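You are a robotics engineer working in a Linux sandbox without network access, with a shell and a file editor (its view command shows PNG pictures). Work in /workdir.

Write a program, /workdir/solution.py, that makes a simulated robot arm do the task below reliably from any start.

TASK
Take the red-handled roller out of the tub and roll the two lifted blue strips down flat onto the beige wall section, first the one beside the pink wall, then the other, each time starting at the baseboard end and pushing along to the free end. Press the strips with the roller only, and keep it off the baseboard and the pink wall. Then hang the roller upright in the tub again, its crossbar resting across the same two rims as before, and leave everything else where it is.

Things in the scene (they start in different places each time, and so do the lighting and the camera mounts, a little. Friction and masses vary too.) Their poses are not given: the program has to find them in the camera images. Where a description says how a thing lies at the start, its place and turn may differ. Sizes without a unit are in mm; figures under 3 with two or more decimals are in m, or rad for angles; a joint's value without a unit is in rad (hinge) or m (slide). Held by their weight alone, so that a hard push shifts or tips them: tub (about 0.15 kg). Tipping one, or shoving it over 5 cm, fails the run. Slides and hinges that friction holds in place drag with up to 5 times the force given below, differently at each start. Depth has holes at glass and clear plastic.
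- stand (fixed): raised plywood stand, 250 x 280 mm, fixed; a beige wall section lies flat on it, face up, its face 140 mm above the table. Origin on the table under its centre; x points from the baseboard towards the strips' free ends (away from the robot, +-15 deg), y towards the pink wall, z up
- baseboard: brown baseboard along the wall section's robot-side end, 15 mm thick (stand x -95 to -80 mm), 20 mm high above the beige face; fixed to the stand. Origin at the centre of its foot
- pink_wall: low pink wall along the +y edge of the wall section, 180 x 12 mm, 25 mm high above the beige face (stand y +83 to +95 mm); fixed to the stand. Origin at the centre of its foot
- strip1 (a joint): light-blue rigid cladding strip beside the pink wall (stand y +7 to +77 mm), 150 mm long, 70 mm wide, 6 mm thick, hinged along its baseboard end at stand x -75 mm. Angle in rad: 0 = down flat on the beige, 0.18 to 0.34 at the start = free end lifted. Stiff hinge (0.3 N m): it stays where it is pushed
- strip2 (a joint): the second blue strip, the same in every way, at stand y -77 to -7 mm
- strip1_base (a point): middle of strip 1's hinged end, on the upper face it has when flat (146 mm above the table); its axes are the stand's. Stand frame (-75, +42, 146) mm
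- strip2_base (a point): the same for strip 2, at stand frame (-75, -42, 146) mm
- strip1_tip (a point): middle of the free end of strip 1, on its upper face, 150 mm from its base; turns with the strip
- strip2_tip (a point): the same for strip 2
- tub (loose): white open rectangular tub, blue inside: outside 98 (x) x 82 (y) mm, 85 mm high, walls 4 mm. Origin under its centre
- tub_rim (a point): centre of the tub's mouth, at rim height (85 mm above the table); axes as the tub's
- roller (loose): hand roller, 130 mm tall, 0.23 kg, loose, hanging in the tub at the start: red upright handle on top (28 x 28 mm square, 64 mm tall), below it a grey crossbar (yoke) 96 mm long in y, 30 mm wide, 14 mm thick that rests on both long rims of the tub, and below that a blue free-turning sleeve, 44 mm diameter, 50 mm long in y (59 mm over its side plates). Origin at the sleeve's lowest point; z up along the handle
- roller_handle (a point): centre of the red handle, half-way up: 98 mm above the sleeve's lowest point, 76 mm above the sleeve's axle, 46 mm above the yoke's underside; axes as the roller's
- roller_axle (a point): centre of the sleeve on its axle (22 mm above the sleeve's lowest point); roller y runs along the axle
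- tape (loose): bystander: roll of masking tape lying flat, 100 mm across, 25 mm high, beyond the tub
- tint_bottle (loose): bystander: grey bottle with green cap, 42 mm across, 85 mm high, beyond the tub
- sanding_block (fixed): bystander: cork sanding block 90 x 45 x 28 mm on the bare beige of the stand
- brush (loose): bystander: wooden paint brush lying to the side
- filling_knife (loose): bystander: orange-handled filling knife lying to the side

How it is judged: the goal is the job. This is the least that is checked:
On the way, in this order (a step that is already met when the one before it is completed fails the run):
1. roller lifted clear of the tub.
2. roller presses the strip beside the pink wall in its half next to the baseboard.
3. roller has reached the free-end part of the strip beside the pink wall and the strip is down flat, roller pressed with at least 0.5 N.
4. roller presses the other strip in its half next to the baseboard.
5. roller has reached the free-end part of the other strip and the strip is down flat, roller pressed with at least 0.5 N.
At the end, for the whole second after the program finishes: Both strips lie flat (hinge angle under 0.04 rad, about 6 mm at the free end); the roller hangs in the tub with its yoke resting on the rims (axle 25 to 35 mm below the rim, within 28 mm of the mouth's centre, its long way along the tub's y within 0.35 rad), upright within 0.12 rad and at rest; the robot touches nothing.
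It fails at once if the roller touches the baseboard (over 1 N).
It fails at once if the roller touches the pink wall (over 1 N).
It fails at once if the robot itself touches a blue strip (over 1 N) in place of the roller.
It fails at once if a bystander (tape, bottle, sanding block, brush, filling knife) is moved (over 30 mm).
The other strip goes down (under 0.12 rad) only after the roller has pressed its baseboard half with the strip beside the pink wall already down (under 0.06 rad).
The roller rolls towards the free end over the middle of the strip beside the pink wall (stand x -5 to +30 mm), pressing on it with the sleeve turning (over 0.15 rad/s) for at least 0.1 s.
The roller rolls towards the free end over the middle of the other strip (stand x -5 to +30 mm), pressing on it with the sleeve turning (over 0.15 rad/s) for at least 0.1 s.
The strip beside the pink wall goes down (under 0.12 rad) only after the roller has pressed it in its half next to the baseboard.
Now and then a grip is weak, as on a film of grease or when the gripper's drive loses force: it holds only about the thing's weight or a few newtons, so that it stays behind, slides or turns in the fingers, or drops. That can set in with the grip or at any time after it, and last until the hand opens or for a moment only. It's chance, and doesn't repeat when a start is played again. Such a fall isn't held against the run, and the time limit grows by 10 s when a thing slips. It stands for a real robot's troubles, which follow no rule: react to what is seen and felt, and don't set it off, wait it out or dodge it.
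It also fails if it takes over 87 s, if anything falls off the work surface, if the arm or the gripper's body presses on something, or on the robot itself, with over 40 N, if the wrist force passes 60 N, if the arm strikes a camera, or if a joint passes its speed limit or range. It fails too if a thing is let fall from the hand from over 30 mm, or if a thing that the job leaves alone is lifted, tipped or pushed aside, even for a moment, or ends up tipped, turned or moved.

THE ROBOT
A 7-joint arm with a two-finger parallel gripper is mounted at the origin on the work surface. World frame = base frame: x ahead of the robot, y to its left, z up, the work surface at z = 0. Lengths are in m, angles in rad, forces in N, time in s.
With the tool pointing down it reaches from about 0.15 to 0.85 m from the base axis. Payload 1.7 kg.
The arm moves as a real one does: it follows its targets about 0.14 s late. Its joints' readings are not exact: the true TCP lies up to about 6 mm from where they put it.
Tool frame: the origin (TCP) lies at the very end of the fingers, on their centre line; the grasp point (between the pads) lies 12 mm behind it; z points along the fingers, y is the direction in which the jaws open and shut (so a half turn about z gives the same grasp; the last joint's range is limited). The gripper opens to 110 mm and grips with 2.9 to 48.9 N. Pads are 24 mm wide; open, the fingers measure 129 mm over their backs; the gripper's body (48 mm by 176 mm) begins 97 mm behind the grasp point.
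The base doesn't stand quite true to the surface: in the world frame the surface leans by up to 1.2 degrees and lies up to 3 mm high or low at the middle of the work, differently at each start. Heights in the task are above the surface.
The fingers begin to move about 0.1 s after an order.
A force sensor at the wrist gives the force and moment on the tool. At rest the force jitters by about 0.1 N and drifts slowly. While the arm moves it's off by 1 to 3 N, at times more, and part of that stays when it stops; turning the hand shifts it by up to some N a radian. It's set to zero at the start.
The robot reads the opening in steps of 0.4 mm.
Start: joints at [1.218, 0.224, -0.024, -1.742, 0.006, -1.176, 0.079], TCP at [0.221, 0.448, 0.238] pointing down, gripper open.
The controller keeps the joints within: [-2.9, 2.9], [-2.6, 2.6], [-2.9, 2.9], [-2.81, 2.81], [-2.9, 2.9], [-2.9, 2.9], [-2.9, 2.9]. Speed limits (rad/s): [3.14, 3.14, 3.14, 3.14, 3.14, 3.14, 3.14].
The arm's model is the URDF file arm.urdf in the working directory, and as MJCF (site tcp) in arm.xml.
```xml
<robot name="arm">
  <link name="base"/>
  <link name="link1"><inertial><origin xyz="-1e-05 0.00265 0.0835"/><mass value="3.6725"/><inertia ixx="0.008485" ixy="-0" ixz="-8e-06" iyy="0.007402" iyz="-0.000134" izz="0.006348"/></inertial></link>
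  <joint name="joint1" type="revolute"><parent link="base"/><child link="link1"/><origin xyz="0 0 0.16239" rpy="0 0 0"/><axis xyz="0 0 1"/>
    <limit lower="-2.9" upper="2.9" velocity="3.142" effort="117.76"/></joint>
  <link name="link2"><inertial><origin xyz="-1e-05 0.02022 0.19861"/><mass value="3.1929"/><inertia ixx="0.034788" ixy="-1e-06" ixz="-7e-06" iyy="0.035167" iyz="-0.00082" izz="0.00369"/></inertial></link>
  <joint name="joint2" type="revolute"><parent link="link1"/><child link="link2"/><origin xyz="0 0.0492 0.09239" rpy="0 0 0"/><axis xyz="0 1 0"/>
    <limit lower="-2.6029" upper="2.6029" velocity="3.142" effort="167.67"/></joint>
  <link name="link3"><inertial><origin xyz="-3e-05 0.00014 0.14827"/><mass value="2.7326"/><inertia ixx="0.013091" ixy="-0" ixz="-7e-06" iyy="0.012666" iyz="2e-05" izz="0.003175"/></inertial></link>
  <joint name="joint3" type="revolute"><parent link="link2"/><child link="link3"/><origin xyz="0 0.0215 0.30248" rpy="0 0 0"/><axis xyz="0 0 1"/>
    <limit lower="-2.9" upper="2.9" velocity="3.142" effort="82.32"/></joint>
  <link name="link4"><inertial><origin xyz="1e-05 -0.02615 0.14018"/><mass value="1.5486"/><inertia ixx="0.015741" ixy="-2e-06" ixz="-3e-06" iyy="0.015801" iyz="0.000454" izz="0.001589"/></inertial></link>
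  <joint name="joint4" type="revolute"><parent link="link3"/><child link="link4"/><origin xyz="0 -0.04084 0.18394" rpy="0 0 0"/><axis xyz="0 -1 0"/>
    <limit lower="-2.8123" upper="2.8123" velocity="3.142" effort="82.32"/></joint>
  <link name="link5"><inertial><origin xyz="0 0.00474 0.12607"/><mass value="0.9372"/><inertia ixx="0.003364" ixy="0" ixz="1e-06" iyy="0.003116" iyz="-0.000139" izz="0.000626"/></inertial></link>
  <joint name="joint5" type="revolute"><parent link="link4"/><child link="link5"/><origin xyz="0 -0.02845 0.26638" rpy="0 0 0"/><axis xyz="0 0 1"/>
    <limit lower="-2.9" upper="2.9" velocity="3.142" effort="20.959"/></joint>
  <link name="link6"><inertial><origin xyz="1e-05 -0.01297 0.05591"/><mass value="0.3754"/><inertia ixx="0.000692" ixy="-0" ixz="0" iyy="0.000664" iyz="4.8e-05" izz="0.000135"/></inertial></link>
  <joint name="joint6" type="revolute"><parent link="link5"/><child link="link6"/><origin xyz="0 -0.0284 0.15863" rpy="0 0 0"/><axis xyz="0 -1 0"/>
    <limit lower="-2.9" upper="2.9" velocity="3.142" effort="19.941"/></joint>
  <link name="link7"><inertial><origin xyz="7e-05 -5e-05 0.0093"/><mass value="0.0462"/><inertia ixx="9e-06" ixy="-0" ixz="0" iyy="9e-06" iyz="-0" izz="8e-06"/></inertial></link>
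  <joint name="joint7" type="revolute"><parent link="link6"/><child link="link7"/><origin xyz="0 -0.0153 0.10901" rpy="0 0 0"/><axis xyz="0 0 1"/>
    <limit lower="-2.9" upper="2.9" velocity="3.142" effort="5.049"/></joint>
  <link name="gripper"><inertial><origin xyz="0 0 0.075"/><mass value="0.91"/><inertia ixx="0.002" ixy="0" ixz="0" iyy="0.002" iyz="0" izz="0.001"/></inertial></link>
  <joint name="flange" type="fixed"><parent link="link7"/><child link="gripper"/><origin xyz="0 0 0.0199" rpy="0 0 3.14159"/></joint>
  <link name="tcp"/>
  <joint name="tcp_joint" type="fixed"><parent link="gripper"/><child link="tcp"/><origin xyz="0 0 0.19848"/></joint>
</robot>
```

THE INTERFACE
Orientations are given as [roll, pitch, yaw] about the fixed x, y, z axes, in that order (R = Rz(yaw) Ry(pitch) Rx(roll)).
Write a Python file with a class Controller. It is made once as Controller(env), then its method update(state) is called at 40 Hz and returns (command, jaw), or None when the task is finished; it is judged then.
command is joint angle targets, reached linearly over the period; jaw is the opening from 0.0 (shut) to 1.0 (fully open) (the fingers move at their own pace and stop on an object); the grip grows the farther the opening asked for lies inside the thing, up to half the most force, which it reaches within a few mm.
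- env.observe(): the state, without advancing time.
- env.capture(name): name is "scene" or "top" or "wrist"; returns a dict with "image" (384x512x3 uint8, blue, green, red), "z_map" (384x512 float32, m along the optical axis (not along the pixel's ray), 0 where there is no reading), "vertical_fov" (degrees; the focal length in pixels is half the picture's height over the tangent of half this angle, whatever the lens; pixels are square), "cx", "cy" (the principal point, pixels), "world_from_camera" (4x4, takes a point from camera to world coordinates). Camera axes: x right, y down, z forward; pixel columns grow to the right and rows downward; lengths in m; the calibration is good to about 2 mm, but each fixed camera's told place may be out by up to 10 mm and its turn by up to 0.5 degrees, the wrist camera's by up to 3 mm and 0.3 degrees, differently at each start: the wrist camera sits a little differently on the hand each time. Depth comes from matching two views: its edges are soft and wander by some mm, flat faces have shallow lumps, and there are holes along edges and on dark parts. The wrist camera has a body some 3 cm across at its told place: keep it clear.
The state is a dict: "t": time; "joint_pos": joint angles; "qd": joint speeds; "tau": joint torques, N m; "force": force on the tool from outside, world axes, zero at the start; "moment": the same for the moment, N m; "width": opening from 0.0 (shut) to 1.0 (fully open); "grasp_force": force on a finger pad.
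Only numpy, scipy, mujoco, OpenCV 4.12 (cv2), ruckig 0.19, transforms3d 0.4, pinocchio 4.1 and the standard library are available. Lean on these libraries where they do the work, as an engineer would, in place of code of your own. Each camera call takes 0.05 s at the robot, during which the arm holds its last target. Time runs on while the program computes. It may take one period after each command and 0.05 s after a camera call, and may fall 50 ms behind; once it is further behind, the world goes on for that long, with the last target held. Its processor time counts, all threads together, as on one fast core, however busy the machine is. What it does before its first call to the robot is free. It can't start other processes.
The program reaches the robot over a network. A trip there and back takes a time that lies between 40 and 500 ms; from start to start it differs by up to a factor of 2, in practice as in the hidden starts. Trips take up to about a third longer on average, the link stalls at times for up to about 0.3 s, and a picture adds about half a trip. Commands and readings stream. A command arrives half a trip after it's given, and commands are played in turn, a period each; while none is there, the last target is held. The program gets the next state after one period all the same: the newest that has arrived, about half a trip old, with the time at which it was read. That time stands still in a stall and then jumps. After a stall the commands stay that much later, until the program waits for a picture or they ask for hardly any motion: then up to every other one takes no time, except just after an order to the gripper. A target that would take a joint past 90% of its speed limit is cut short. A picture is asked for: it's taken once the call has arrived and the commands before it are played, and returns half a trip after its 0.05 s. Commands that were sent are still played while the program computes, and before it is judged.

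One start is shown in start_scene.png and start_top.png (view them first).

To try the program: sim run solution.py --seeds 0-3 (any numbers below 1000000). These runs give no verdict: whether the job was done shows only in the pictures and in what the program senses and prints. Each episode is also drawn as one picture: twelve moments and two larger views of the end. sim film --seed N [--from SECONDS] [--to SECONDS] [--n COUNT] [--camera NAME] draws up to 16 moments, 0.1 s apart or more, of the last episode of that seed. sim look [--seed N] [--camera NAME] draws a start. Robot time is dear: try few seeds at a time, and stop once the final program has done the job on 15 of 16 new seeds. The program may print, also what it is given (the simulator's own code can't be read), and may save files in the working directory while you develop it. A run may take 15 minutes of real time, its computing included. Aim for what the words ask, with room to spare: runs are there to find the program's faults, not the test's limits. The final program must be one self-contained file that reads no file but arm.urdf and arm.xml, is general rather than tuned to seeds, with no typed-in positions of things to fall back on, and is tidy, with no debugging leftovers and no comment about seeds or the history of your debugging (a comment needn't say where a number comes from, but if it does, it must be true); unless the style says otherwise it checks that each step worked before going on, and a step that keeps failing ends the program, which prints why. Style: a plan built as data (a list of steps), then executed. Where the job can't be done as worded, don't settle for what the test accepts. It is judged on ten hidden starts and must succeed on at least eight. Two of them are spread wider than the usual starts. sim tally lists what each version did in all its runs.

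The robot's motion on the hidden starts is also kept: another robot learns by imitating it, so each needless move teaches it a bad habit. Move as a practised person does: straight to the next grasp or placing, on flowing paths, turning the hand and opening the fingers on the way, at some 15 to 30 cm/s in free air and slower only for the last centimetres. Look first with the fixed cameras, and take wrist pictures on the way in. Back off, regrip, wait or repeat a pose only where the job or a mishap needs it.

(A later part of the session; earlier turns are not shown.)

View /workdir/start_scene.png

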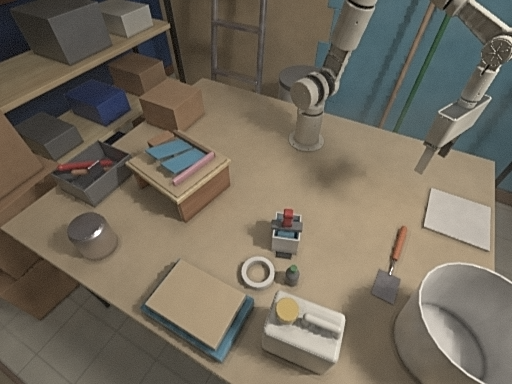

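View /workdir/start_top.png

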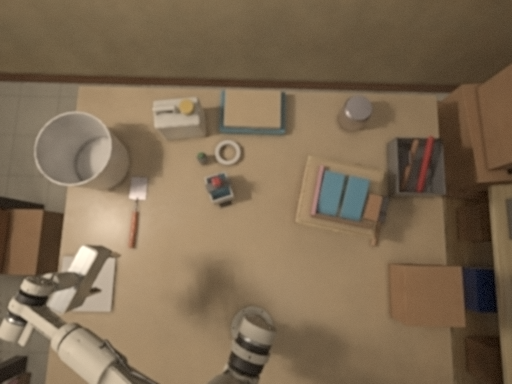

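```bash
cd /workdir; python - <<'E'
s=open('dev/p0.py').read()
s=s.replace("        return np.maximum(np.abs(p[:, 0]) - 0.047, np.abs(p[:, 1]) - 0.039)\n","        return np.min([wall.distance(p) for wall in TUB_WALLS], axis=0)\n")
s=s.replace("guess * Pose.of([x[0], x[1], 0], x[2] * UP)","guess * Pose.of([x[0], x[1], -0.002], x[2] * UP)")
open('dev/p0b.py','w').write(s)
E
sed 's/from p0 /from p0b /' dev/t1.py > dev/t1b.py; OMP_NUM_THREADS=1 python dev/t1b.py | grep -o "tub.*"
cat > dev/p1.py <<'E'


# ---------------------------------------------------------------- motion

class Arm:
    """Kinematics of the arm. Joint 3 stays where it is, so a pose always gives the same posture."""

    MOVING = [0, 1, 3, 4, 5, 6]

    def __init__(self):
        self.model = mujoco.MjModel.from_xml_path("arm.xml")
        self.data = mujoco.MjData(self.model)
        self.site = self.model.site("tcp").id
        self.limits = self.model.jnt_range[:, 1] - 0.04

    def tool(self, q):
        self.data.qpos[:] = q
        mujoco.mj_kinematics(self.model, self.data)
        return Pose(self.data.site_xpos[self.site].copy(), self.data.site_xmat[self.site].reshape(3, 3).copy())

    def joints(self, target, q):
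        """The joint angles nearest to q that put the tool at target, or None."""
        q, jacobian = q.copy(), np.zeros((6, 7))
        for _ in range(40):
            now = self.tool(q)
            error = np.r_[target.p - now.p, Rotation.from_matrix(target.R @ now.R.T).as_rotvec()]
            if np.abs(error).max() < 2e-5:
                return q if (np.abs(q) < self.limits).all() else None
            mujoco.mj_comPos(self.model, self.data)
            mujoco.mj_jacSite(self.model, self.data, jacobian[:3], jacobian[3:], self.site)
            J = jacobian[:, self.MOVING]
            step = np.linalg.solve(J.T @ J + 1e-5 * np.eye(6), J.T @ error)
            q[self.MOVING] += step / max(1.0, np.abs(step).max() / 0.4)
        return None


def timing(length, speed, start_speed=0.0, end_speed=0.0):
    """Distances along a path, one per control period, on a jerk-limited profile."""
    request = ruckig.InputParameter(1)
    request.current_position, request.target_position = [0.0], [length]
    request.current_velocity, request.target_velocity = [start_speed], [end_speed]
    request.max_velocity, request.max_acceleration, request.max_jerk = [speed], [0.8], [5.0]
    profile = ruckig.Trajectory(1)
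    ruckig.Ruckig(1).calculate(request, profile)
    count = max(1, round(profile.duration / DT))
    return np.array([profile.at_time(t)[0][0] for t in np.linspace(0, profile.duration, count + 1)[1:]])


def glide(start, corners, end, speed, end_speed=0.0, turn_during=(0.0, 1.0)):
    """Poses, one per period, along a curve from start to end that rounds off the given corners."""
    polygon = np.array([start.p, *corners, end.p])
    degree = min(2, len(polygon) - 1)
    knots = np.r_[[0] * degree, np.linspace(0, 1, len(polygon) - degree + 1), [1] * degree]
    curve = BSpline(knots, polygon, degree)(np.linspace(0, 1, 400))
    arc = np.r_[0, np.cumsum(np.linalg.norm(np.diff(curve, axis=0), axis=1))] + np.linspace(0, 1e-5, 400)
    turn = Rotation.from_matrix(end.R @ start.R.T).as_rotvec()
    first, last = turn_during
    length = max(arc[-1], np.linalg.norm(turn) * speed / (last - first) / 1.0)
    for share in timing(length, speed, end_speed=end_speed) / length:
        u = np.clip((share - first) / (last - first), 0, 1)
        point = np.array([np.interp(share * arc[-1], arc, axis) for axis in curve.T])
        yield Pose(point, Rotation.from_rotvec(turn * u * u * (3 - 2 * u)).as_matrix() @ start.R)
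E
cat > dev/e2b.py <<'E'
import pickle,time
DOWN=np.array([[0,1,0],[1,0,0],[0,0,-1.]])
class Controller:
    def __init__(s,env):
        s.env=env;s.arm=Arm();s.st=env.observe();s.q=s.st['joint_pos'].copy();s.jaw=1.;s.g=s.run();s.log=[];s.D={};s.ph='';s.pose=s.arm.tool(s.q)
    def update(s,st):
        s.st=st
        try: next(s.g)
        except Exception as e:
            import traceback;traceback.print_exc()
            s.D['log']=s.log;pickle.dump(s.D,open(f'data/x_{int(time.time()*1000)%10**7}.pkl','wb'));return None
        s.log.append((st,s.q.copy(),s.ph));return s.q,s.jaw
    def go(s,P): s.pose=P;s.q=s.arm.joints(P,s.q)
    def move(s,c,P,v,**k):
        for p in glide(s.pose,c,P,v,**k): s.go(p);yield
    def shot(s,k):
        c=s.env.capture('wrist');c['st']=s.env.observe();c['q']=s.q.copy();s.D[k]=c;return View(c)
    def wait(s,n):
        for i in range(n): yield
    def run(s):
        s.D['top']=c=s.env.capture('top');v=View(c);S=spot_stand(v);r=spot_roller(v)
        G=Pose(np.array([0,0,.070]),DOWN);s.jaw=.6
        yield from s.move([],(r*G).raised(.12),.28)
        v=s.shot('tub');red=v.points[v.red&v.smooth&(np.linalg.norm(v.points-r.to_world(HANDLE.centre),axis=2)<.06)]
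        top=np.median(red[red[:,2]>np.percentile(red[:,2],90)-.004],0);g=hanging_pose(v,top)
        R=fit_roller(v,g,v.valid,np.array([0,0,0,.6,.6,0]));R=Pose.of(R.to_world(HANDLE.centre)-HANDLE.centre,R.yaw*UP);s.ph='down'
        yield from s.move([(R*G).raised(.09).p,(R*G).raised(.04).p],R*G,.15,turn_during=(0,.5))
        s.jaw=0;s.ph='close';yield from s.wait(30);s.ph='lift'
        H=S*Pose.of([-.045,.042,.07])*G;a=s.pose
        yield from s.move([a.raised(.06).p,np.r_[a.p[:2],H.p[2]+.03],H.raised(.02).p],H,.25,turn_during=(.25,1))
        v=s.shot('stand');S,an=fit_stand(v,S,[.26,.26],v.valid);s.D['S']=(S.p,S.R,an);print(an)
        at=lambda x,z:S*Pose.of([x,.042,z])*G
        def hz(x,a): return (x+.075)*np.tan(a)+.022*(1/np.cos(a)-1)
        x=-.045;z=hz(x,an[0])+.005;s.ph='app'
        yield from s.move([],at(x,z),.12);yield from s.wait(10);f0=s.st['force'][2];s.ph='touch'
        while s.st['force'][2]-f0<3 and z>-.004: z-=.006*DT;s.go(at(x,z));yield
        s.ph='hold';yield from s.wait(20);s.ph='slope'
        while x<0 and s.st['force'][2]<40: x+=.04*DT;z+=.04*DT*np.tan(an[0])*.5;s.go(at(x,z));yield
        s.ph='press'
        while s.st['force'][2]-f0<25 and z>-.008: z-=(.012 if z>.005 else .003)*DT;s.go(at(x,z));yield
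        s.ph='hold2';yield from s.wait(20);s.ph='roll'
        while x<.062 and s.st['force'][2]<45: x+=.04*DT;s.go(at(x,z));yield
        s.ph='up';yield from s.move([],at(x,.06),.1);s.shot('after')
        yield from s.move([],S*Pose.of([-.045,-.042,.06])*G,.2);s.shot('stand2')
E
cat dev/p0.py dev/p1.py dev/e2b.py > dev/e2.py; sim run dev/e2.py --seeds 0-2
cat > dev/pl.py <<'E'
import pickle,glob,sys
from e2 import *
np.set_printoptions(precision=1,suppress=True,linewidth=200)
A=Arm()
for f in sorted(glob.glob('data/x_*.pkl')):
    d=pickle.load(open(f,'rb'));S=Pose(*d['S'][:2]);print(f,d['S'][2]*100)
    for i,(st,q,ph) in enumerate(d['log']):
        if ph in('','down','app','up'):continue
        if i%(8 if ph in('lift','press') else 4):continue
        m=S.to_local(A.tool(st['joint_pos']).p)*1000-[0,0,70];c=S.to_local(A.tool(q).p)*1000-[0,0,70]
        print(f"{st['t']:.2f} {ph:6}",c[[0,2]],m,st['force']@S.R,(st['moment']@S.R)*100,round(st['width']*110,1),round(st['grasp_force'],1))
E
python dev/pl.py
```

```text
tub (array([-0.003, -0.   , -0.05 ]), array([ 0. ,  0. , -0.1])) 0.13257312774658203
tub (array([-0.0052,  0.0004, -0.05  ]), array([ 0.,  0., -1.])) 0.12179994583129883
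tub (array([-0.0045, -0.0019, -0.05  ]), array([0. , 0. , 1.5])) 0.11917996406555176
tub (array([-0.005 , -0.0024, -0.05  ]), array([0. , 0. , 0.7])) 0.08957386016845703
tub (array([ 0.0034, -0.0025, -0.05  ]), array([ 0.,  0., -1.])) 0.08812427520751953
tub (array([ 0.0033, -0.0019, -0.05  ]), array([ 0. ,  0. , -1.1])) 0.08175182342529297
seed 0: ran (23.09 s, 0.12 s of it while the program computed)
  peaks (forces smoothed over 0.04 s; joint_speed as a share of its limit): {'wrist_N': 25.73, 'joint_speed': 0.36}
  printed:
    Traceback (most recent call last):
      File "/workdir/dev/e2.py", line 411, in update
        try: next(s.g)
             ~~~~^^^^^
    StopIteration
    [0.29506451 0.29105348]
seed 1: ran (22.47 s, 0.17 s of it while the program computed)
  peaks (forces smoothed over 0.04 s; joint_speed as a share of its limit): {'wrist_N': 16.54, 'joint_speed': 0.27}
  printed:
    Traceback (most recent call last):
      File "/workdir/dev/e2.py", line 411, in update
        try: next(s.g)
             ~~~~^^^^^
    StopIteration
    [0.31455213 0.27295287]
seed 2: ran (22.54 s, 0.13 s of it while the program computed)
  peaks (forces smoothed over 0.04 s; joint_speed as a share of its limit): {'wrist_N': 14.48, 'joint_speed': 0.42}
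  printed:
    Traceback (most recent call last):
      File "/workdir/dev/e2.py", line 411, in update
        try: next(s.g)
             ~~~~^^^^^
    StopIteration
    [0.22749643 0.18048114]
seed 0 drawn, picture: /workdir/pics/film_12_0.png
seed 1 drawn, picture: /workdir/pics/film_12_1.png
seed 2 drawn, picture: /workdir/pics/film_12_2.png
3 run
data/x_4847300.pkl [29.5 29.1]
4.47 close  [  48.2 -115.6] [  47.5 -373.1 -101.1] [-1.5  0.  -0.9] [-2.   5.  -0.9] 66.0 0.0
4.57 close  [  48.2 -115.6] [  47.3 -373.2 -110.8] [-1.2 -0.3 -0.9] [-2.2  5.9 -0.1] 66.0 0.0
4.67 close  [  48.2 -115.6] [  47.6 -373.2 -114.6] [-1.5 -0.8 -0.5] [-1.1  6.4  0.5] 66.0 0.0
4.77 close  [  48.2 -115.6] [  48.2 -373.1 -115.1] [-1.6 -0.7  0. ] [-1.7  5.4 -0.2] 60.5 0.0
4.87 close  [  48.2 -115.6] [  48.4 -373.1 -115.2] [-1.6 -0.6  0. ] [-1.8  4.9  0.1] 46.0 0.0
4.97 close  [  48.2 -115.6] [  48.3 -373.1 -115.2] [-1.1 -0.5  0.1] [-22.9  32.3  -4.1] 30.2 1.5
5.07 close  [  48.2 -115.6] [  48.4 -373.1 -115.3] [-1.8 -0.8  1. ] [-5.8 10.8 -0.9] 27.9 24.4
5.17 close  [  48.2 -115.6] [  48.4 -373.1 -115.3] [-1.8 -0.9  0.7] [-5.1  8.3  0.3] 27.9 24.4
5.37 lift   [  48.1 -108.9] [  48.4 -373.1 -115.3] [-2.1 -0.6  2.9] [-1.8 17.7  0.5] 27.9 24.4
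5.57 lift   [ 47.8 -74. ] [  48.  -373.1 -115.2] [-0.8 -0.7 -2.5] [-0.7 -5.7 -0.5] 27.9 24.4
5.77 lift   [ 47.5 -24.1] [  46.  -373.   -98.2] [-0.8 -0.9 -3.4] [-1.4  4.2 -0.4] 27.9 24.4
5.97 lift   [47.1 26.1] [  46.9 -372.7  -54.3] [-0.4 -0.3 -1.7] [-2.   5.4 -0. ] 27.9 24.4
6.17 lift   [41.5 67.2] [  47.  -372.7   -4.2] [-1.9 -1.  -2.2] [-1.2  4.6  0.1] 27.9 24.4
6.37 lift   [31.6 85.8] [  45.4 -365.3   44.1] [-1.5 -2.2 -2.3] [-13.7   2.2  -0.1] 27.9 24.4
6.57 lift   [21.1 93.7] [  37.7 -329.6   75.1] [-2.1 -2.  -2.4] [-5.5  4.6  0.2] 27.9 24.4
6.77 lift   [10.6 96.3] [  27.3 -282.8   88.7] [-1.3 -0.9 -2.8] [-3.   4.3 -0.3] 27.9 24.4
6.97 lift   [ 0.  95.8] [  16.7 -234.2   94.7] [-1.2 -0.5 -2.3] [-2.1  5.3  1.2] 27.9 24.4
7.17 lift   [-10.5  94.1] [   6.1 -185.3   96.7] [-1.2  0.8 -1.1] [-1.7  4.2  0.4] 27.9 24.4
7.37 lift   [-21.   91.4] [  -4.4 -136.5   95.6] [-0.5 -0.  -2.4] [-1.3  3.6  0.1] 27.9 24.4
7.57 lift   [-31.5  87. ] [-14.7 -87.7  93.5] [-0.6  0.2 -3.3] [-2.3  3.7  0. ] 27.9 24.4
7.77 lift   [-40.5  79.2] [-25.  -38.8  90.3] [-1.3  0.2 -2.4] [0.5 2.9 0.3] 27.9 24.4
7.97 lift   [-43.1  70.7] [-35.1   9.   84.6] [-0.8  0.5 -2.2] [ 3.7  4.3 -0. ] 27.9 24.4
9.52 touch  [-45.   14.5] [-45.   42.2  15.5] [-0.6 -0.  -2.8] [-0.5  1.7  0.3] 27.9 24.4
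9.62 touch  [-45.   13.9] [-44.9  42.2  15.4] [-0.5 -0.1 -2.6] [-2.   0.7  0.2] 27.9 24.4
9.72 touch  [-45.   13.3] [-44.9  42.2  15.2] [-0.7 -0.2 -2.7] [-1.8  1.3  0.1] 27.9 24.4
9.82 touch  [-45.   12.7] [-44.9  42.1  14.9] [-0.5 -0.1 -2.6] [-2.   1.1  0.1] 27.9 24.4
9.92 touch  [-45.   12.1] [-45.   42.1  14.3] [-0.6 -0.  -2.5] [-1.2  2.4  0.2] 27.9 24.4
10.02 touch  [-45.   11.5] [-45.   42.   13.6] [-0.8 -0.1 -2.6] [-2.3  2.5  0.2] 27.9 24.4
10.12 touch  [-45.   10.9] [-45.   42.   12.9] [-0.4 -0.  -2.5] [-1.3  2.1 -0.4] 27.9 24.4
10.22 touch  [-45.   10.3] [-45.   42.   12.2] [-0.7 -0.  -2.5] [-1.4  1.6  0.6] 27.9 24.4
10.32 touch  [-45.    9.7] [-45.   42.   11.6] [-0.5 -0.2 -2.5] [-1.3  0.8  0.1] 27.9 24.4
10.42 touch  [-45.    9.1] [-45.1  42.1  11.1] [-1.3  0.   0.1] [-4.  20.7 -1.1] 27.9 24.4
10.52 hold   [-45.   9.] [-45.   42.1  11.1] [-2.1 -0.1  2.6] [-11.   43.9  -2.6] 27.9 24.4
10.62 hold   [-45.   9.] [-45.   42.2  11. ] [-3.2 -0.5  6.5] [-20.4  73.4  -2.9] 27.9 24.4
10.72 hold   [-45.   9.] [-45.   42.2  10.9] [-3.9 -0.8  9.1] [-31.5  92.   -1.1] 27.9 24.4
10.82 hold   [-45.   9.] [-45.   42.3  10.9] [-4.2 -0.9  9.7] [-34.6  99.8  -1.6] 27.9 24.4
10.92 hold   [-45.   9.] [-45.   42.3  10.9] [-4.2 -1.   9.9] [-35.7 100.5  -2.1] 27.9 24.4
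11.02 slope  [-42.    9.4] [-45.   42.3  10.9] [-4.3 -1.  10. ] [-36.5 102.   -2.1] 27.9 24.4
11.12 slope  [-38.  10.] [-45.   42.3  10.9] [-4.4 -1.  10. ] [-37.2 102.1  -3.1] 27.9 24.4
11.22 slope  [-34.   10.6] [-45.   42.2  10.9] [-5.1 -0.7 10.7] [-31.6 114.7  -2.9] 27.9 24.4
11.32 slope  [-30.   11.2] [-43.3  42.3  11.3] [-6.1 -1.7 12.6] [-46.2 140.3  -2.7] 27.9 24.4
11.42 slope  [-26.   11.8] [-39.7  42.3  12.4] [-6.6 -2.3 14.5] [-59.5 161.9  -4.7] 27.9 24.5
11.52 slope  [-22.   12.5] [-35.8  42.4  13.5] [-7.  -2.3 15.7] [-68.2 167.9  -6. ] 27.9 24.5
11.62 slope  [-18.   13.1] [-31.7  42.4  14.1] [-6.4 -2.1 14.9] [-61.2 150.2  -5.8] 27.9 24.5
11.72 slope  [-14.   13.7] [-27.5  42.4  14.5] [-5.5 -1.9 13.8] [-53.5 132.2  -5.3] 27.9 24.4
11.82 slope  [-10.   14.3] [-23.4  42.4  14.9] [-5.3 -1.7 12.7] [-47.8 120.1  -4.2] 27.9 24.4
11.92 slope  [-6.  14.9] [-19.3  42.5  15.3] [-4.1 -1.1 12.1] [-43.5 109.3  -6.5] 27.9 24.4
12.02 slope  [-2.  15.5] [-15.2  42.4  15.8] [-4.3 -1.4 10.6] [-38.9 100.1  -4.8] 27.9 24.4
12.12 press  [-0.  15.2] [-11.1  42.5  16.2] [-3.9 -0.8 10.4] [-32.4  92.7  -5.3] 27.9 24.4
12.32 press  [-0.  12.8] [-3.1 42.5 17.1] [-3.3 -0.3  9.1] [-26.   77.2  -3.9] 27.9 24.4
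12.52 press  [-0.  10.4] [-0.3 42.4 16. ] [-3.1  0.4  8.8] [-8.3 67.8 -3.4] 27.9 24.4
12.72 press  [-0.  8.] [ 0.3 42.6 14.5] [-2.6 -1.2  9. ] [-42.6  51.8  -3.5] 27.9 24.4
12.92 press  [-0.   5.6] [ 0.5 42.6 12.2] [-2.2 -1.2  9.3] [-44.   44.6  -3.6] 27.9 24.4
13.12 press  [-0.   4.3] [ 0.7 42.7  9.9] [-1.9 -1.1  9.7] [-45.6  35.   -3.6] 27.9 24.4
13.32 press  [-0.   3.7] [ 0.8 42.7  7.8] [-1.5 -1.4  9.6] [-46.3  26.9  -2.2] 27.9 24.4
13.52 press  [-0.   3.1] [ 0.9 42.7  7.1] [-1.8 -1.1  9.9] [-48.3  24.4  -2.9] 27.9 24.4
13.72 press  [-0.   2.5] [ 1.  42.7  6.5] [-1.6 -1.3  9.7] [-48.7  21.9  -2.6] 27.9 24.4
13.92 press  [-0.   1.9] [ 1.  42.7  5.9] [-1.5 -1.4  9.8] [-49.6  19.5  -1. ] 27.9 24.4
14.12 press  [-0.   1.3] [ 1.1 42.7  5.3] [-1.3 -1.3 10. ] [-49.5  17.5  -2.7] 27.9 24.4
14.32 press  [-0.   0.7] [ 1.1 42.7  4.7] [-1.3 -1.3 10. ] [-51.1  14.5  -2.5] 27.9 24.4
14.52 press  [-0.   0.1] [ 1.1 42.7  4.2] [-1.1 -1.3 10. ] [-50.6  12.1  -1.9] 27.9 24.4
14.72 press  [-0.  -0.5] [ 1.2 42.7  3.6] [-1.  -1.4  9.9] [-49.7  10.5  -1.3] 27.9 24.4
14.92 press  [-0.  -1.1] [ 1.2 42.7  3. ] [-0.8 -1.5  9.9] [-51.3   6.8  -1.9] 27.9 24.4
15.12 press  [-0.  -1.7] [ 1.3 42.7  2.4] [-0.9 -1.3 10. ] [-51.    5.9  -1.6] 27.9 24.4
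15.32 press  [-0.  -2.3] [ 1.3 42.8  1.9] [-0.8 -1.4 10.1] [-48.9   5.9  -1.6] 27.9 24.4
15.52 press  [-0.  -2.9] [ 1.4 42.8  1.3] [-0.9 -1.5 10.1] [-50.1   2.9  -2. ] 27.9 24.4
15.72 press  [-0.  -3.5] [ 1.5 42.8  0.7] [-0.6 -1.1 10.9] [-44.4   6.1  -0.3] 27.9 24.4
15.92 press  [-0.  -4.1] [ 1.8 42.8  0.7] [-0.8 -1.3 12.4] [-50.4   5.9  -1. ] 27.9 24.4
16.12 press  [-0.  -4.7] [ 2.  42.8  0.6] [-0.8 -1.4 14.4] [-55.6   6.9  -2.5] 27.9 24.4
16.32 press  [-0.  -5.3] [ 2.4 42.9  0.6] [-1.  -1.6 16.1] [-60.3   7.6  -2.7] 27.9 24.4
16.52 press  [-0.  -5.9] [ 2.6 42.9  0.5] [-1.  -1.8 18.1] [-65.2   4.8  -3.9] 27.9 24.4
16.72 press  [-0.  -6.5] [ 3.  43.   0.4] [-1.  -1.8 19.7] [-64.9   4.9  -2.4] 27.9 24.4
16.92 press  [-0.  -7.1] [ 3.3 43.   0.4] [-0.9 -2.1 21.3] [-68.2   4.1  -2.2] 27.9 24.4
17.12 hold2  [-0.  -7.4] [ 3.7 43.   0.3] [-0.9 -2.2 23.3] [-69.2   3.9  -3.8] 27.9 24.4
17.22 hold2  [-0.  -7.4] [ 3.8 43.1  0.3] [-1.  -2.5 24. ] [-73.4   2.6  -4.4] 27.9 24.4
17.32 hold2  [-0.  -7.4] [ 4.  43.1  0.3] [-0.9 -2.3 24.3] [-65.1   2.7  -4.6] 27.9 24.4
17.42 hold2  [-0.  -7.4] [ 4.1 43.1  0.3] [-1.  -2.4 24.3] [-67.5   1.7  -4. ] 27.9 24.4
17.52 hold2  [-0.  -7.4] [ 4.1 43.1  0.3] [-1.  -2.4 24.5] [-68.2   2.7  -3.6] 27.9 24.4
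17.62 roll   [ 4.  -7.4] [ 4.1 43.1  0.3] [-1.  -2.4 24.4] [-68.3   1.4  -4.6] 27.9 24.4
17.72 roll   [ 8.  -7.4] [ 4.1 43.1  0.3] [-1.1 -2.3 24.4] [-67.9   2.4  -5.1] 27.9 24.4
17.82 roll   [12.  -7.4] [ 4.6 43.   0.2] [-1.5 -1.7 26. ] [-47.   11.2  -4.7] 27.9 24.4
17.92 roll   [16.  -7.4] [ 7.4 43.1  0.2] [-1.3 -1.5 25.2] [-55.8   9.7  -6.4] 27.9 24.4
18.02 roll   [20.  -7.4] [11.3 43.1  0.2] [-1.7 -1.6 25.1] [-52.2   8.4  -7.1] 27.9 24.4
18.12 roll   [24.  -7.4] [15.3 43.1  0.2] [-1.3 -1.2 25. ] [-44.9   9.1  -6.2] 27.9 24.4
18.22 roll   [28.  -7.4] [19.3 43.1  0.2] [-1.6 -1.8 24.7] [-40.    9.5  -6.5] 27.9 24.4
18.32 roll   [32.  -7.4] [23.3 43.2  0.2] [-1.2 -0.9 24.6] [-33.4   8.8  -6.1] 27.9 24.4
18.42 roll   [36.  -7.4] [27.4 43.2  0.2] [-1.6 -0.7 24.5] [-28.3   8.2  -6.8] 27.9 24.4
18.52 roll   [40.  -7.4] [31.4 43.2  0.2] [-1.5 -0.6 24. ] [-21.7   8.3  -5.6] 27.9 24.4
18.62 roll   [44.  -7.4] [35.4 43.2  0.2] [-1.5 -0.  23.8] [-18.8   7.8  -5.1] 27.9 24.4
18.72 roll   [48.  -7.4] [39.3 43.3  0.2] [-1.3 -0.2 23.6] [-15.3   9.1  -5.5] 27.9 24.4
18.82 roll   [52.  -7.4] [43.3 43.3  0.2] [-1.5  0.6 23.4] [-11.7   8.9  -4.6] 27.9 24.4
18.92 roll   [56.  -7.4] [47.2 43.3  0.1] [-0.9  0.1 23.2] [-9.9  8.  -4.3] 27.9 24.4
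19.02 roll   [60.  -7.4] [51.2 43.4  0.1] [-1.2 -0.2 22.7] [-6.9  7.7 -5.8] 27.9 24.4
data/x_4852732.pkl [31.5 27.3]
3.65 close  [ 133.5 -112.6] [133.1 403.3 -96.3] [ 0.6  0.4 -1.1] [ 1.1  0.2 -0.3] 66.0 0.0
3.75 close  [ 133.5 -112.6] [ 132.9  403.2 -106.8] [ 1.3  0.4 -0.6] [ 0.8  1.6 -0.4] 66.0 0.0
3.85 close  [ 133.5 -112.6] [ 133.1  403.2 -111.2] [ 0.6  0.6 -0.5] [ 0.7  0.3 -0.6] 66.0 0.0
3.95 close  [ 133.5 -112.6] [ 133.6  403.3 -112. ] [ 0.3  0.4 -0.1] [ 1.4 -1.4  0. ] 61.7 0.0
4.05 close  [ 133.5 -112.6] [ 133.8  403.3 -112. ] [0.4 0.6 0.2] [ 0.7 -0.1 -0.2] 47.1 0.0
4.15 close  [ 133.5 -112.6] [ 133.7  403.3 -112.1] [0.5 0.5 0.1] [ 2.  -0.2 -1.1] 31.4 0.0
4.25 close  [ 133.5 -112.6] [ 133.9  403.3 -112.1] [0.5 0.1 2.3] [-4.1  1.8  0.3] 27.9 24.3
4.35 close  [ 133.5 -112.6] [ 133.9  403.3 -112.1] [0.4 0.2 2.3] [-4.3  1.1  0.2] 27.9 24.3
4.55 lift   [ 133.4 -108.2] [ 133.9  403.3 -112.1] [0.4 0.2 3.7] [-3.7  4.5 -0.1] 27.9 24.3
4.75 lift   [132.7 -77.3] [ 133.7  403.3 -112.1] [2.2 0.6 1.1] [  5.  -30.1  -0.2] 27.9 24.3
4.95 lift   [131.6 -28.2] [130.7 403.2 -97.1] [-0.2 -0.1 -3.3] [ 0.2  0.1 -1.1] 27.9 24.3
5.15 lift   [130.5  21.7] [131.2 403.8 -54.2] [ 0.5 -0.1 -2. ] [ 0.1  0.7 -0. ] 27.9 24.3
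5.35 lift   [119.2  63.3] [130.5 404.1  -4.5] [ 0.  -0.6 -2.1] [-1.2  0.8 -0.4] 27.9 24.3
5.55 lift   [98.4 81.7] [126.2 398.   43.2] [ 1.7  1.  -1. ] [ 9.4 -4.  -0.3] 27.9 24.3
5.75 lift   [76.4 88.9] [109.9 364.8  73.4] [ 1.2  2.2 -2. ] [ 1.5 -0.8 -0.1] 27.9 24.3
5.95 lift   [54.2 90.9] [ 88.4 321.8  85.9] [-0.2  0.9 -2.5] [0.4 1.6 0.2] 27.9 24.3
6.15 lift   [32.1 89.9] [ 66.3 277.2  90.4] [ 1.1  0.9 -2.1] [ 0.2  2.  -0.2] 27.9 24.3
6.35 lift   [10.  87.8] [ 43.8 232.5  90.8] [ 0.1  0.8 -2.6] [-0.1  1.1  0.4] 27.9 24.3
6.55 lift   [-12.   84.5] [ 21.8 187.9  89.2] [ 0.6  1.8 -1.4] [-0.2  1.7 -0.4] 27.9 24.3
6.75 lift   [-33.8  78.9] [ -0.2 143.2  86.9] [ 1.1  0.6 -1.7] [ 0.   1.6 -1. ] 27.9 24.3
6.95 lift   [-48.2  69.5] [-22.8  99.   82.4] [-0.7  1.3 -1.8] [ 0.4  2.5 -0.1] 27.9 24.3
7.15 lift   [-49.7  64.3] [-42.   60.1  74.6] [ 0.3  1.3 -1.9] [-8.1  5.2 -1.3] 27.9 24.3
8.47 touch  [-45.   15.7] [-45.3  42.1  16.3] [ 0.7  0.8 -2.4] [-0.4 -0.8 -1.1] 27.9 24.3
8.57 touch  [-45.   15.1] [-44.9  41.9  16.2] [ 0.7  0.7 -2.1] [ 0.  -2.  -0.6] 27.9 24.3
8.68 touch  [-45.   14.5] [-44.9  41.9  16.1] [ 0.6  0.8 -2. ] [ 0.6 -0.9  0.2] 27.9 24.3
8.78 touch  [-45.   13.9] [-44.9  41.9  15.9] [ 0.6  0.8 -2.1] [ 0.4 -2.1 -1.1] 27.9 24.3
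8.88 touch  [-45.   13.3] [-45.   41.9  15.4] [ 0.5  0.7 -1.9] [-0.3 -1.1 -0.8] 27.9 24.3
8.97 touch  [-45.   12.7] [-45.   42.   14.7] [ 0.4  0.7 -2.1] [-0.6 -1.3 -1. ] 27.9 24.3
9.07 touch  [-45.   12.1] [-45.  42.  14.] [ 0.6  0.6 -2.1] [ 0.8 -1.9 -0.9] 27.9 24.3
9.18 touch  [-45.   11.5] [-45.   42.   13.4] [ 0.8  0.6 -2. ] [ 1.2 -2.  -0.9] 27.9 24.3
9.28 touch  [-45.   10.9] [-45.   42.   12.8] [ 0.7  0.8 -2. ] [ 0.2 -2.5 -1.1] 27.9 24.3
9.38 touch  [-45.   10.3] [-45.   42.   12.1] [ 0.5  0.5 -2. ] [ 1.2 -2.  -0.9] 27.9 24.3
9.47 touch  [-45.    9.7] [-45.   42.   11.5] [ 0.6  0.7 -2. ] [-0.1 -1.1  0. ] 27.9 24.3
9.57 hold   [-45.    9.4] [-45.1  41.9  11.3] [-0.2  0.7  1.3] [ 3.1 23.4  1.6] 27.9 24.3
9.68 hold   [-45.    9.4] [-45.1  41.7  11.1] [-1.1  0.7  4.5] [10.7 50.8  3.3] 27.9 24.3
9.78 hold   [-45.    9.4] [-45.2  41.6  10.9] [-2.4  0.9  7.8] [22.6 79.5  4.5] 27.9 24.3
9.88 hold   [-45.    9.4] [-45.3  41.5  10.8] [-2.7  0.6  8. ] [17.6 84.5  4.9] 27.9 24.3
9.97 hold   [-45.    9.4] [-45.3  41.5  10.8] [-2.7  0.9  8.3] [18.4 85.6  5.3] 27.9 24.3
10.07 slope  [-43.    9.8] [-45.1  41.4  10.7] [-2.3  0.5  7.2] [-0.  79.1  2. ] 27.9 24.5
10.18 slope  [-39.   10.4] [-45.1  41.4  10.7] [-2.4  0.6  7.5] [-1.9 79.5  3.1] 27.9 24.5
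10.28 slope  [-35.   11.1] [-45.1  41.4  10.6] [-2.5  0.2  8.1] [-5.5 80.9  2.5] 27.9 24.5
10.38 slope  [-31.   11.7] [-43.6  41.4  10.4] [-2.9  0.5  7.9] [-1.8 95.2  1.8] 27.9 24.5
10.47 slope  [-27.   12.4] [-40.2  41.3  11. ] [-2.6  0.9  7.8] [ 7.4 92.8  2.5] 27.9 24.5
10.57 slope  [-23.  13.] [-36.3  41.3  11.6] [-3.   1.2  7.4] [ 6.6 92.8  1.2] 27.9 24.5
10.68 slope  [-19.   13.7] [-32.3  41.2  12.3] [-3.2  0.9  7.8] [ 8.3 92.8  2.2] 27.9 24.5
10.78 slope  [-15.   14.3] [-28.4  41.1  12.9] [-3.2  1.4  7.8] [ 7.8 92.4  2.4] 27.9 24.5
10.88 slope  [-11.  15.] [-24.4  41.1  13.6] [-3.   1.2  7.9] [ 8.7 91.8  2.9] 27.9 24.5
10.97 slope  [-7.  15.6] [-20.4  41.   14.3] [-2.8  1.   8.1] [ 7.7 93.1  2.6] 27.9 24.5
11.07 slope  [-3.  16.3] [-16.4  41.   14.9] [-3.3  1.1  8.2] [ 6.  91.2  1.5] 27.9 24.5
11.28 press  [-0.  15.3] [-8.3 41.  16.2] [-2.6  1.3  7.3] [ 7.6 83.3  2.8] 27.9 24.4
11.47 press  [-0.  12.9] [-1.8 41.1 16.6] [-1.8  0.7  6.7] [ 2.7 67.5  0.6] 27.9 24.4
11.68 press  [-0.  10.5] [-0.7 41.1 15.3] [-2.   1.3  6.7] [20.6 66.6  1.2] 27.9 24.4
11.88 press  [-0.   8.1] [-0.2 41.1 13.1] [-1.7  1.6  7.2] [24.7 52.2  0.9] 27.9 24.4
12.07 press  [-0.   5.7] [-0.1 41.1 10.8] [-1.   1.7  7.1] [27.  45.6  1.3] 27.9 24.4
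12.28 press  [-0.   4.4] [ 0.1 41.1  8.5] [-0.9  1.9  7.5] [29.  39.   1.8] 27.9 24.4
12.47 press  [-0.   3.8] [ 0.2 41.1  6.5] [-0.9  1.9  7.8] [28.3 33.2  1.5] 27.9 24.4
12.68 press  [-0.   3.2] [ 0.3 41.1  5.8] [-0.6  2.1  8.1] [31.2 29.5  1.5] 27.9 24.4
12.88 press  [-0.   2.6] [ 0.3 41.1  5.2] [-0.5  2.1  7.9] [32.5 28.8  1.4] 27.9 24.4
13.07 press  [-0.  2.] [ 0.4 41.1  4.6] [-0.5  2.2  8. ] [31.5 26.7  1.8] 27.9 24.4
13.28 press  [-0.   1.4] [ 0.4 41.1  4. ] [-0.4  2.1  7.9] [33.3 24.3  1.9] 27.9 24.4
13.47 press  [-0.   0.8] [ 0.5 41.1  3.4] [-0.4  2.   8.1] [33.4 23.   1.9] 27.9 24.4
13.68 press  [-0.   0.2] [ 0.5 41.1  2.8] [-0.2  2.   8. ] [33.1 21.1  2.9] 27.9 24.4
13.88 press  [-0.  -0.4] [ 0.6 41.1  2.3] [-0.   2.1  8. ] [33.7 18.8  2.3] 27.9 24.4
14.07 press  [-0. -1.] [ 0.6 41.1  1.7] [0.  2.2 8. ] [34.  16.6  2.1] 27.9 24.4
14.28 press  [-0.  -1.6] [ 0.7 41.1  1.2] [-0.2  2.2  9.1] [36.9 22.1  2.5] 27.9 24.4
14.47 press  [-0.  -2.2] [ 0.7 41.   1. ] [-0.8  2.4 11.1] [43.6 36.5  3.3] 27.9 24.4
14.68 press  [-0.  -2.8] [ 0.7 41.   0.8] [-1.3  2.4 13.2] [51.3 51.3  4.6] 27.9 24.4
14.88 press  [-0.  -3.4] [ 0.9 40.9  0.5] [-0.1  1.7  7.7] [15.8 14.3 -1. ] 27.9 24.4
15.07 press  [-0. -4.] [ 1.2 40.7 -0.9] [0.3 0.8 8.9] [ 5.4  8.5 -0.5] 27.9 24.4
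15.28 press  [-0.  -4.6] [ 1.2 40.7 -1.5] [0.2 1.  8.8] [7.7 5.5 0.1] 27.9 24.4
15.47 press  [-0.  -5.2] [ 1.3 40.7 -2.1] [0.4 0.7 8.8] [ 6.9  4.1 -0.1] 27.9 24.4
15.68 press  [-0.  -5.8] [ 1.3 40.7 -2.7] [0.4 0.9 8.8] [ 9.1  1.2 -0.9] 27.9 24.4
15.88 press  [-0.  -6.4] [ 1.3 40.6 -3.3] [0.4 0.9 8.8] [12.1 -1.2 -0.7] 27.9 24.4
16.07 press  [-0. -7.] [ 1.3 40.6 -3.9] [0.4 1.  8.8] [14.4 -3.2  0.4] 27.9 24.4
16.27 press  [-0.  -7.6] [ 1.4 40.6 -4.5] [0.6 1.2 8.9] [16.5 -5.  -0.2] 27.9 24.4
16.48 hold2  [-0.  -8.1] [ 1.4 40.6 -4.9] [ 0.2  1.4 10.6] [23.9  3.   0.4] 27.9 24.4
16.57 hold2  [-0.  -8.1] [ 1.4 40.6 -4.9] [ 0.1  1.8 12.2] [32.7 10.3  1.4] 27.9 24.4
16.68 hold2  [-0.  -8.1] [ 1.4 40.6 -5. ] [-0.3  2.2 13.3] [42.  13.5  1.6] 27.9 24.4
16.77 hold2  [-0.  -8.1] [ 1.4 40.6 -5. ] [-0.2  2.3 13.7] [47.5 14.5  1.4] 27.9 24.4
16.88 hold2  [-0.  -8.1] [ 1.5 40.6 -5. ] [-0.3  2.4 13.8] [49.3 15.4  1.5] 27.9 24.4
16.98 roll   [ 2.  -8.1] [ 1.5 40.6 -5. ] [-0.2  2.4 13.8] [48.7 16.2  1.8] 27.9 24.4
17.07 roll   [ 6.  -8.1] [ 1.5 40.6 -5. ] [-0.3  2.3 13.8] [49.2 14.4  1.5] 27.9 24.4
17.18 roll   [10.  -8.1] [ 1.5 40.6 -5. ] [-0.2  1.8 16.1] [32.5 13.3  1.6] 27.9 24.4
17.27 roll   [14.  -8.1] [ 3.6 40.6 -5. ] [-0.6  2.7 16.3] [60.3 19.3  1.2] 27.9 24.4
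17.38 roll   [18.  -8.1] [ 7.3 40.7 -5. ] [-0.3  2.6 15.8] [60.4 16.  -1. ] 27.9 24.4
17.48 roll   [22.  -8.1] [11.3 40.7 -5. ] [ 0.1  2.9 16.4] [62.5 14.4 -0.3] 27.9 24.4
17.57 roll   [26.  -8.1] [15.3 40.8 -5. ] [-0.2  3.2 16.2] [62.4 12.4 -1.2] 27.9 24.4
17.68 roll   [30.  -8.1] [19.4 40.8 -5. ] [-0.2  3.1 16.1] [64.1 10.7 -0.8] 27.9 24.4
17.77 roll   [34.  -8.1] [23.4 40.8 -5. ] [-0.2  3.2 16.1] [65.1  9.  -1.6] 27.9 24.4
17.88 roll   [38.  -8.1] [27.4 40.9 -5. ] [ 0.4  3.2 16.3] [66.4  7.5 -2. ] 27.9 24.4
17.98 roll   [42.  -8.1] [31.5 40.9 -5.1] [ 0.   3.3 15.9] [67.9  6.6 -1.7] 27.9 24.4
18.07 roll   [46.  -8.1] [35.5 41.  -5. ] [ 0.5  3.6 16.1] [68.5  5.9 -2.9] 27.9 24.4
18.18 roll   [50.  -8.1] [39.5 41.  -5.1] [ 0.2  3.3 15.9] [68.1  6.6 -2.9] 27.9 24.4
18.27 roll   [54.  -8.1] [43.5 41.  -5.1] [ 0.5  3.5 15.7] [69.8  5.9 -3.2] 27.9 24.4
18.38 roll   [58.  -8.1] [47.5 41.1 -5.1] [ 0.3  3.2 15.7] [69.5  6.7 -1.4] 27.9 24.4
18.48 roll   [62.  -8.1] [51.5 41.1 -5.1] [-0.   3.4 15.7] [71.1  5.6 -3. ] 27.9 24.4
data/x_4857959.pkl [22.7 18. ]
3.63 close  [-172.7 -112.5] [-172.6  446.   -89.4] [-0.1 -0.1  0.1] [-0.8 -0.2  0.4] 66.0 0.0
3.73 close  [-172.7 -112.5] [-172.9  445.6 -102.2] [-0.2 -0.2 -0.5] [ 0.2 -0.8 -0. ] 66.0 0.0
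3.83 close  [-172.7 -112.5] [-173.2  445.5 -109.7] [-0.4  0.4 -0.1] [-0.2  1.1  0.3] 66.0 0.0
3.93 close  [-172.7 -112.5] [-172.8  445.9 -111.8] [0.1 0.4 0.1] [0.6 0.3 0.6] 65.6 0.0
4.03 close  [-172.7 -112.5] [-172.4  446.2 -112. ] [0.2 0.2 0. ] [-0.1 -0.3  1.3] 55.0 0.0
4.13 close  [-172.7 -112.5] [-172.4  446.3 -112.1] [0.  0.2 0.2] [ 0.  -0.1  0.2] 39.3 0.0
4.23 close  [-172.7 -112.5] [-172.4  446.3 -112.2] [-0.4 -0.1  1.1] [-4.9  1.5  0.7] 27.9 24.4
4.33 close  [-172.7 -112.5] [-172.4  446.3 -112.2] [-0.1  0.   1.4] [-5.9  2.6  0.2] 27.9 24.4
4.43 lift   [-172.7 -112.2] [-172.4  446.3 -112.2] [-0.4  0.1  2.7] [-5.4  9.6  0.8] 27.9 24.5
4.63 lift   [-172.8  -96.6] [-172.4  446.3 -112.2] [-0.6  0.1  4.5] [-5.9 15.5  0.3] 27.9 24.4
4.83 lift   [-172.9  -53.3] [-174.1  445.2 -111.4] [ 0.1  0.6 -3.4] [-2.1  3.2  0.8] 27.9 24.4
5.03 lift   [-173.2   -3.5] [-174.3  445.7  -89.2] [-0.1  0.1 -4. ] [ 0.6 -1.4  0.5] 27.9 24.5
5.23 lift   [-172.3   46. ] [-173.6  446.8  -41.9] [ 0.2  0.6 -3.4] [-0.8 -1.  -0.1] 27.9 24.5
5.43 lift   [-161.1   80.3] [-173.5  447.4    7.9] [-0.4  0.7 -2.5] [-0.6 -0.8 -0. ] 27.9 24.4
5.63 lift   [-145.7   95.6] [-170.   438.4   54.8] [-0.6  1.6 -1.9] [10.5  2.7  0.5] 27.9 24.4
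5.83 lift   [-129.7  102.4] [-157.5  402.3   83.5] [ 0.1  1.2 -2.1] [1.4 1.5 1. ] 27.9 24.4
6.03 lift   [-113.5  104.7] [-142.1  357.2   96.5] [-1.   0.8 -1.2] [-0.4  1.   1. ] 27.9 24.4
6.23 lift   [-97.3 104.4] [-126.1  310.4  103. ] [-0.1  0.1 -2.4] [-1.2  0.5 -0.5] 27.9 24.4
6.43 lift   [-81.1 103.2] [-109.9  263.4  104.7] [ 0.4  0.4 -2.9] [0.1 0.5 0.5] 27.9 24.5
6.63 lift   [-64.9 100.8] [-93.8 216.1 104.3] [-0.6 -0.8 -2.7] [-0.2  0.7 -0.6] 27.9 24.4
6.83 lift   [-48.9  96.1] [-77.7 169.  102.8] [ 1.   0.3 -2.2] [ 0.1  1.5 -0.1] 27.9 24.4
7.03 lift   [-38.2  87.5] [-61.5 122.  100. ] [-0.   0.8 -2.4] [-1.1  0.5  0. ] 27.9 24.5
7.23 lift   [-36.9  82.6] [-46.5  77.8  94.2] [ 0.2 -0.5 -1.9] [-7.7 -2.4  0.1] 27.9 24.5
8.85 touch  [-45.   12.2] [-45.1  42.1  13.3] [ 0.  -0.  -2.6] [-2.2  1.5 -0.4] 27.9 24.4
8.95 touch  [-45.   11.6] [-44.8  42.   13. ] [ 0.2  0.1 -2.5] [-2.4  0.4  0.7] 27.9 24.5
9.05 touch  [-45.  11.] [-44.7  42.   12.9] [ 0.3  0.  -2.4] [-1.1 -0.3 -0.2] 27.9 24.5
9.15 touch  [-45.   10.4] [-44.8  42.   12.7] [ 0.3 -0.1 -2.5] [-1.   0.7  1.2] 27.9 24.5
9.25 touch  [-45.    9.8] [-44.9  42.   12.2] [ 0.2  0.1 -2.5] [-2.2  1.8  0. ] 27.9 24.5
9.35 touch  [-45.    9.2] [-44.9  42.   11.5] [ 0.3  0.2 -2.3] [-1.4  0.8  0.4] 27.9 24.4
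9.45 touch  [-45.    8.6] [-45.   42.   10.8] [ 0.1  0.1 -2.4] [-1.8  0.6 -0.3] 27.9 24.4
9.55 touch  [-45.   8.] [-45.   42.   10.1] [ 0.1 -0.  -2.4] [-1.8  0.9 -0. ] 27.9 24.5
9.65 touch  [-45.    7.4] [-45.   42.    9.5] [ 0.2 -0.1 -2.2] [-1.6  0.3  0.3] 27.9 24.5
9.75 touch  [-45.    6.8] [-45.   42.    8.9] [ 0.2 -0.1 -2.3] [-1.1 -0.2  0.9] 27.9 24.5
9.85 touch  [-45.    6.2] [-45.   42.    8.3] [-0.2  0.3 -0.9] [ 3.6  7.  -0.7] 27.9 24.5
9.95 hold   [-45.    6.2] [-45.   42.    8.2] [-1.1  0.9  2. ] [16.7 28.4 -0.6] 27.9 24.5
10.05 hold   [-45.    6.2] [-44.9  42.    8.1] [-1.7  1.1  4.2] [20.5 44.  -1.2] 27.9 24.4
10.15 hold   [-45.    6.2] [-44.8  41.9   7.4] [-1.5  0.6  4. ] [11.9 41.5 -1.8] 27.9 24.5
10.25 hold   [-45.    6.2] [-44.8  41.9   6.9] [-1.4 -0.1  4.1] [ 2.6 39.6 -2.8] 27.9 24.4
10.35 hold   [-45.    6.2] [-44.8  41.9   6.6] [-1.4  0.   4.1] [ 0.4 38.3 -1.1] 27.9 24.4
10.45 slope  [-41.    6.7] [-44.9  41.9   6.5] [-1.4 -0.   4.2] [-0.4 36.9 -1.4] 27.9 24.5
10.55 slope  [-37.    7.2] [-44.9  41.9   6.4] [-1.4 -0.   4.2] [-1.  38.6 -1.7] 27.9 24.4
10.65 slope  [-33.    7.6] [-45.   41.9   6.2] [-1.2  0.   4.2] [-1.7 36.4 -1.7] 27.9 24.5
10.75 slope  [-29.    8.1] [-43.6  41.6   5.8] [-1.9  0.9  3.9] [15.2 51.6 -1.1] 27.9 24.4
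10.85 slope  [-25.    8.5] [-39.6  41.4   6.4] [-1.9  0.4  4.2] [16.3 46.8 -0.7] 27.9 24.4
10.95 slope  [-21.   9.] [-35.2  41.4   7.1] [-1.6  0.1  4.2] [ 5.9 47.1 -0.8] 27.9 24.5
11.05 slope  [-17.    9.5] [-31.1  41.5   7.7] [-1.9  0.1  4.6] [-1.7 46.3 -0.1] 27.9 24.5
11.15 slope  [-13.    9.9] [-27.   41.5   8.2] [-1.9 -0.1  3.7] [-8.  42.2 -0.8] 27.9 24.4
11.25 slope  [-9.  10.4] [-22.9  41.6   8.7] [-1.9 -0.7  3.4] [-13.3  38.6  -1. ] 27.9 24.4
11.35 slope  [-5.  10.9] [-18.9  41.7   9.1] [-1.7 -1.   2.7] [-17.8  35.6   0.1] 27.9 24.4
11.45 slope  [-1.  11.3] [-14.9  41.8   9.6] [-1.3 -0.8  2.9] [-21.6  32.1  -0.4] 27.9 24.4
11.65 press  [-0.   9.3] [-6.9 41.9 10.5] [-1.1 -1.1  2. ] [-22.3  28.9   0.9] 27.9 24.4
11.85 press  [-0.   6.9] [-0.4 42.  10.7] [-0.3 -1.   2.2] [-21.1  20.1   0.1] 27.9 24.4
12.05 press  [-0.   4.8] [ 0.4 42.   9.3] [-0.5 -0.5  2.1] [-10.7  20.7   0.9] 27.9 24.4
12.25 press  [-0.   4.2] [ 0.4 42.1  6.7] [-0.1 -0.6  2. ] [-12.7  12.4   1.4] 27.9 24.4
12.45 press  [-0.   3.6] [ 0.2 42.1  4.8] [-0.2 -0.7  2.1] [-15.6   9.6   0.9] 27.9 24.4
12.65 press  [-0.  3.] [ 0.1 42.1  4.1] [-0.2 -0.8  2.3] [-15.1   8.1   0.6] 27.9 24.4
12.85 press  [-0.   2.4] [ 0.1 42.1  3.4] [-0.3 -0.6  2.4] [-14.6   6.7   0.6] 27.9 24.4
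13.05 press  [-0.   1.8] [ 0.  42.1  2.8] [-0.1 -0.6  2.3] [-13.4   6.   -0.2] 27.9 24.4
13.25 press  [-0.   1.2] [ 0.  42.   2.2] [-0.3 -0.5  2.4] [-11.    5.3   1.2] 27.9 24.4
13.45 press  [-0.   0.6] [ 0.  42.   1.6] [-0.3 -0.7  2.3] [-10.2   3.7   0.5] 27.9 24.4
13.65 press  [-0. -0.] [ 0. 42.  1.] [-0.  -0.4  2.4] [-7.3  2.8  0.6] 27.9 24.4
13.85 press  [-0.  -0.6] [ 0.  42.   0.4] [ 0.  -0.5  2.2] [-5.9  3.1  0.6] 27.9 24.4
14.05 press  [-0.  -1.2] [ 0.  42.  -0.2] [ 0.1 -0.2  2.3] [-3.3  1.9  1.5] 27.9 24.4
14.25 press  [-0.  -1.8] [ 0.  42.  -0.8] [ 0.2 -0.1  2.2] [-1.3  0.7  0.1] 27.9 24.4
14.45 press  [-0.  -2.4] [ 0.  42.  -1.4] [ 0.2 -0.   2.3] [-0.4 -0.7  0. ] 27.9 24.4
14.65 press  [-0. -3.] [ 0.1 42.  -2. ] [ 0.1 -0.3  2.4] [-8.8  0.7  0.4] 27.9 24.4
14.85 press  [-0.  -3.6] [ 0.1 42.  -2.6] [ 0.2 -0.3  2.2] [-6.9 -1.8  0.8] 27.9 24.4
15.05 press  [-0.  -4.2] [ 0.  42.  -3.2] [ 0.2 -0.2  2.4] [-5.5 -3.5  0.1] 27.9 24.4
15.25 press  [-0.  -4.8] [ 0.2 42.  -3.4] [-0.2 -0.1  4.1] [-6.   4.2 -0. ] 27.9 24.5
15.45 press  [-0.  -5.4] [ 0.2 42.  -4.2] [0.2 0.1 4.5] [-1.1 -3.5 -0.1] 27.9 24.5
15.65 press  [-0. -6.] [ 0.1 42.  -4.9] [0.2 0.2 4.4] [-1.8 -4.3  0.7] 27.9 24.5
15.85 press  [-0.  -6.6] [ 0.1 42.  -5.4] [-0.2  0.2  5.8] [1.5 3.4 0.1] 27.9 25.0
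16.05 press  [-0.  -7.2] [ 0.3 41.9 -5.5] [-0.3  0.5  7.7] [ 8.   3.2 -0. ] 27.9 25.7
16.25 press  [-0.  -7.8] [ 0.6 41.8 -5.6] [-0.3  0.7  9.3] [13.7  2.8  0.5] 27.9 26.4
16.35 hold2  [-0.  -8.1] [ 0.7 41.8 -5.7] [-0.1  0.9 10.3] [15.3  3.4  0.6] 27.9 26.7
16.45 hold2  [-0.  -8.1] [ 0.9 41.8 -5.7] [-0.2  0.7 10.9] [11.9  3.8 -0.2] 27.9 27.0
16.55 hold2  [-0.  -8.1] [ 1.  41.8 -5.8] [-0.1  0.6 11.7] [11.5  4.1  1. ] 27.9 27.1
16.65 hold2  [-0.  -8.1] [ 1.2 41.7 -5.9] [-0.2  0.8 12.3] [15.   3.6 -0.3] 27.9 27.2
16.75 hold2  [-0.  -8.1] [ 1.2 41.7 -5.9] [-0.2  0.8 12.4] [15.2  3.9  1. ] 27.9 27.2
16.85 roll   [ 1.  -8.1] [ 1.2 41.7 -5.9] [-0.2  0.7 12.4] [14.   3.3 -0.5] 27.9 27.2
16.95 roll   [ 5.  -8.1] [ 1.2 41.7 -5.9] [-0.2  0.7 12.3] [14.3  3.9  0.4] 27.9 27.2
17.05 roll   [ 9.  -8.1] [ 1.3 41.7 -5.9] [-0.2  0.7 12.4] [15.2  4.4 -0.4] 27.9 27.2
17.15 roll   [13.  -8.1] [ 1.5 41.8 -6.1] [-1.1  0.4 15.1] [ 7.  11.3 -0.6] 27.9 28.3
17.25 roll   [17.  -8.1] [ 4.2 41.7 -6.1] [-0.5  1.1 14.1] [20.7  8.2 -1.5] 27.9 28.3
17.35 roll   [21.  -8.1] [ 8.  41.8 -6.1] [-0.7  1.8 14.2] [25.3  7.4 -2.1] 27.9 28.3
17.45 roll   [25.  -8.1] [11.9 41.8 -6.1] [-0.3  1.5 13.7] [30.3  8.5 -0. ] 27.9 28.4
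17.55 roll   [29.  -8.1] [15.9 41.8 -6.1] [-0.4  1.6 14.4] [31.7  8.1 -0.2] 27.9 28.4
17.65 roll   [33.  -8.1] [19.9 41.8 -6.1] [-0.4  1.2 14.4] [32.2  8.   0.1] 27.9 28.4
17.75 roll   [37.  -8.1] [23.9 41.9 -6.1] [-0.7  1.2 13.4] [33.   8.   0.8] 27.9 28.4
17.85 roll   [41.  -8.1] [27.9 41.9 -6.1] [-0.7  1.6 14.3] [35.2  7.   0.4] 27.9 28.4
17.95 roll   [45.  -8.1] [31.9 42.  -6.1] [-0.6  1.5 13.9] [35.5  7.3 -0. ] 27.9 28.4
18.05 roll   [49.  -8.1] [35.9 42.  -6.1] [-0.2  1.4 14.2] [36.3  7.  -0. ] 27.9 28.4
18.15 roll   [53.  -8.1] [39.9 42.  -6.1] [-0.3  1.7 13.5] [37.9  6.8  0.5] 27.9 28.4
18.25 roll   [57.  -8.1] [43.9 42.1 -6.1] [-0.3  2.1 13.9] [39.8  8.   0.4] 27.9 28.4
18.35 roll   [61.  -8.1] [47.8 42.1 -6.2] [-0.1  1.8 13.7] [40.7  7.   0.4] 27.9 28.4
```

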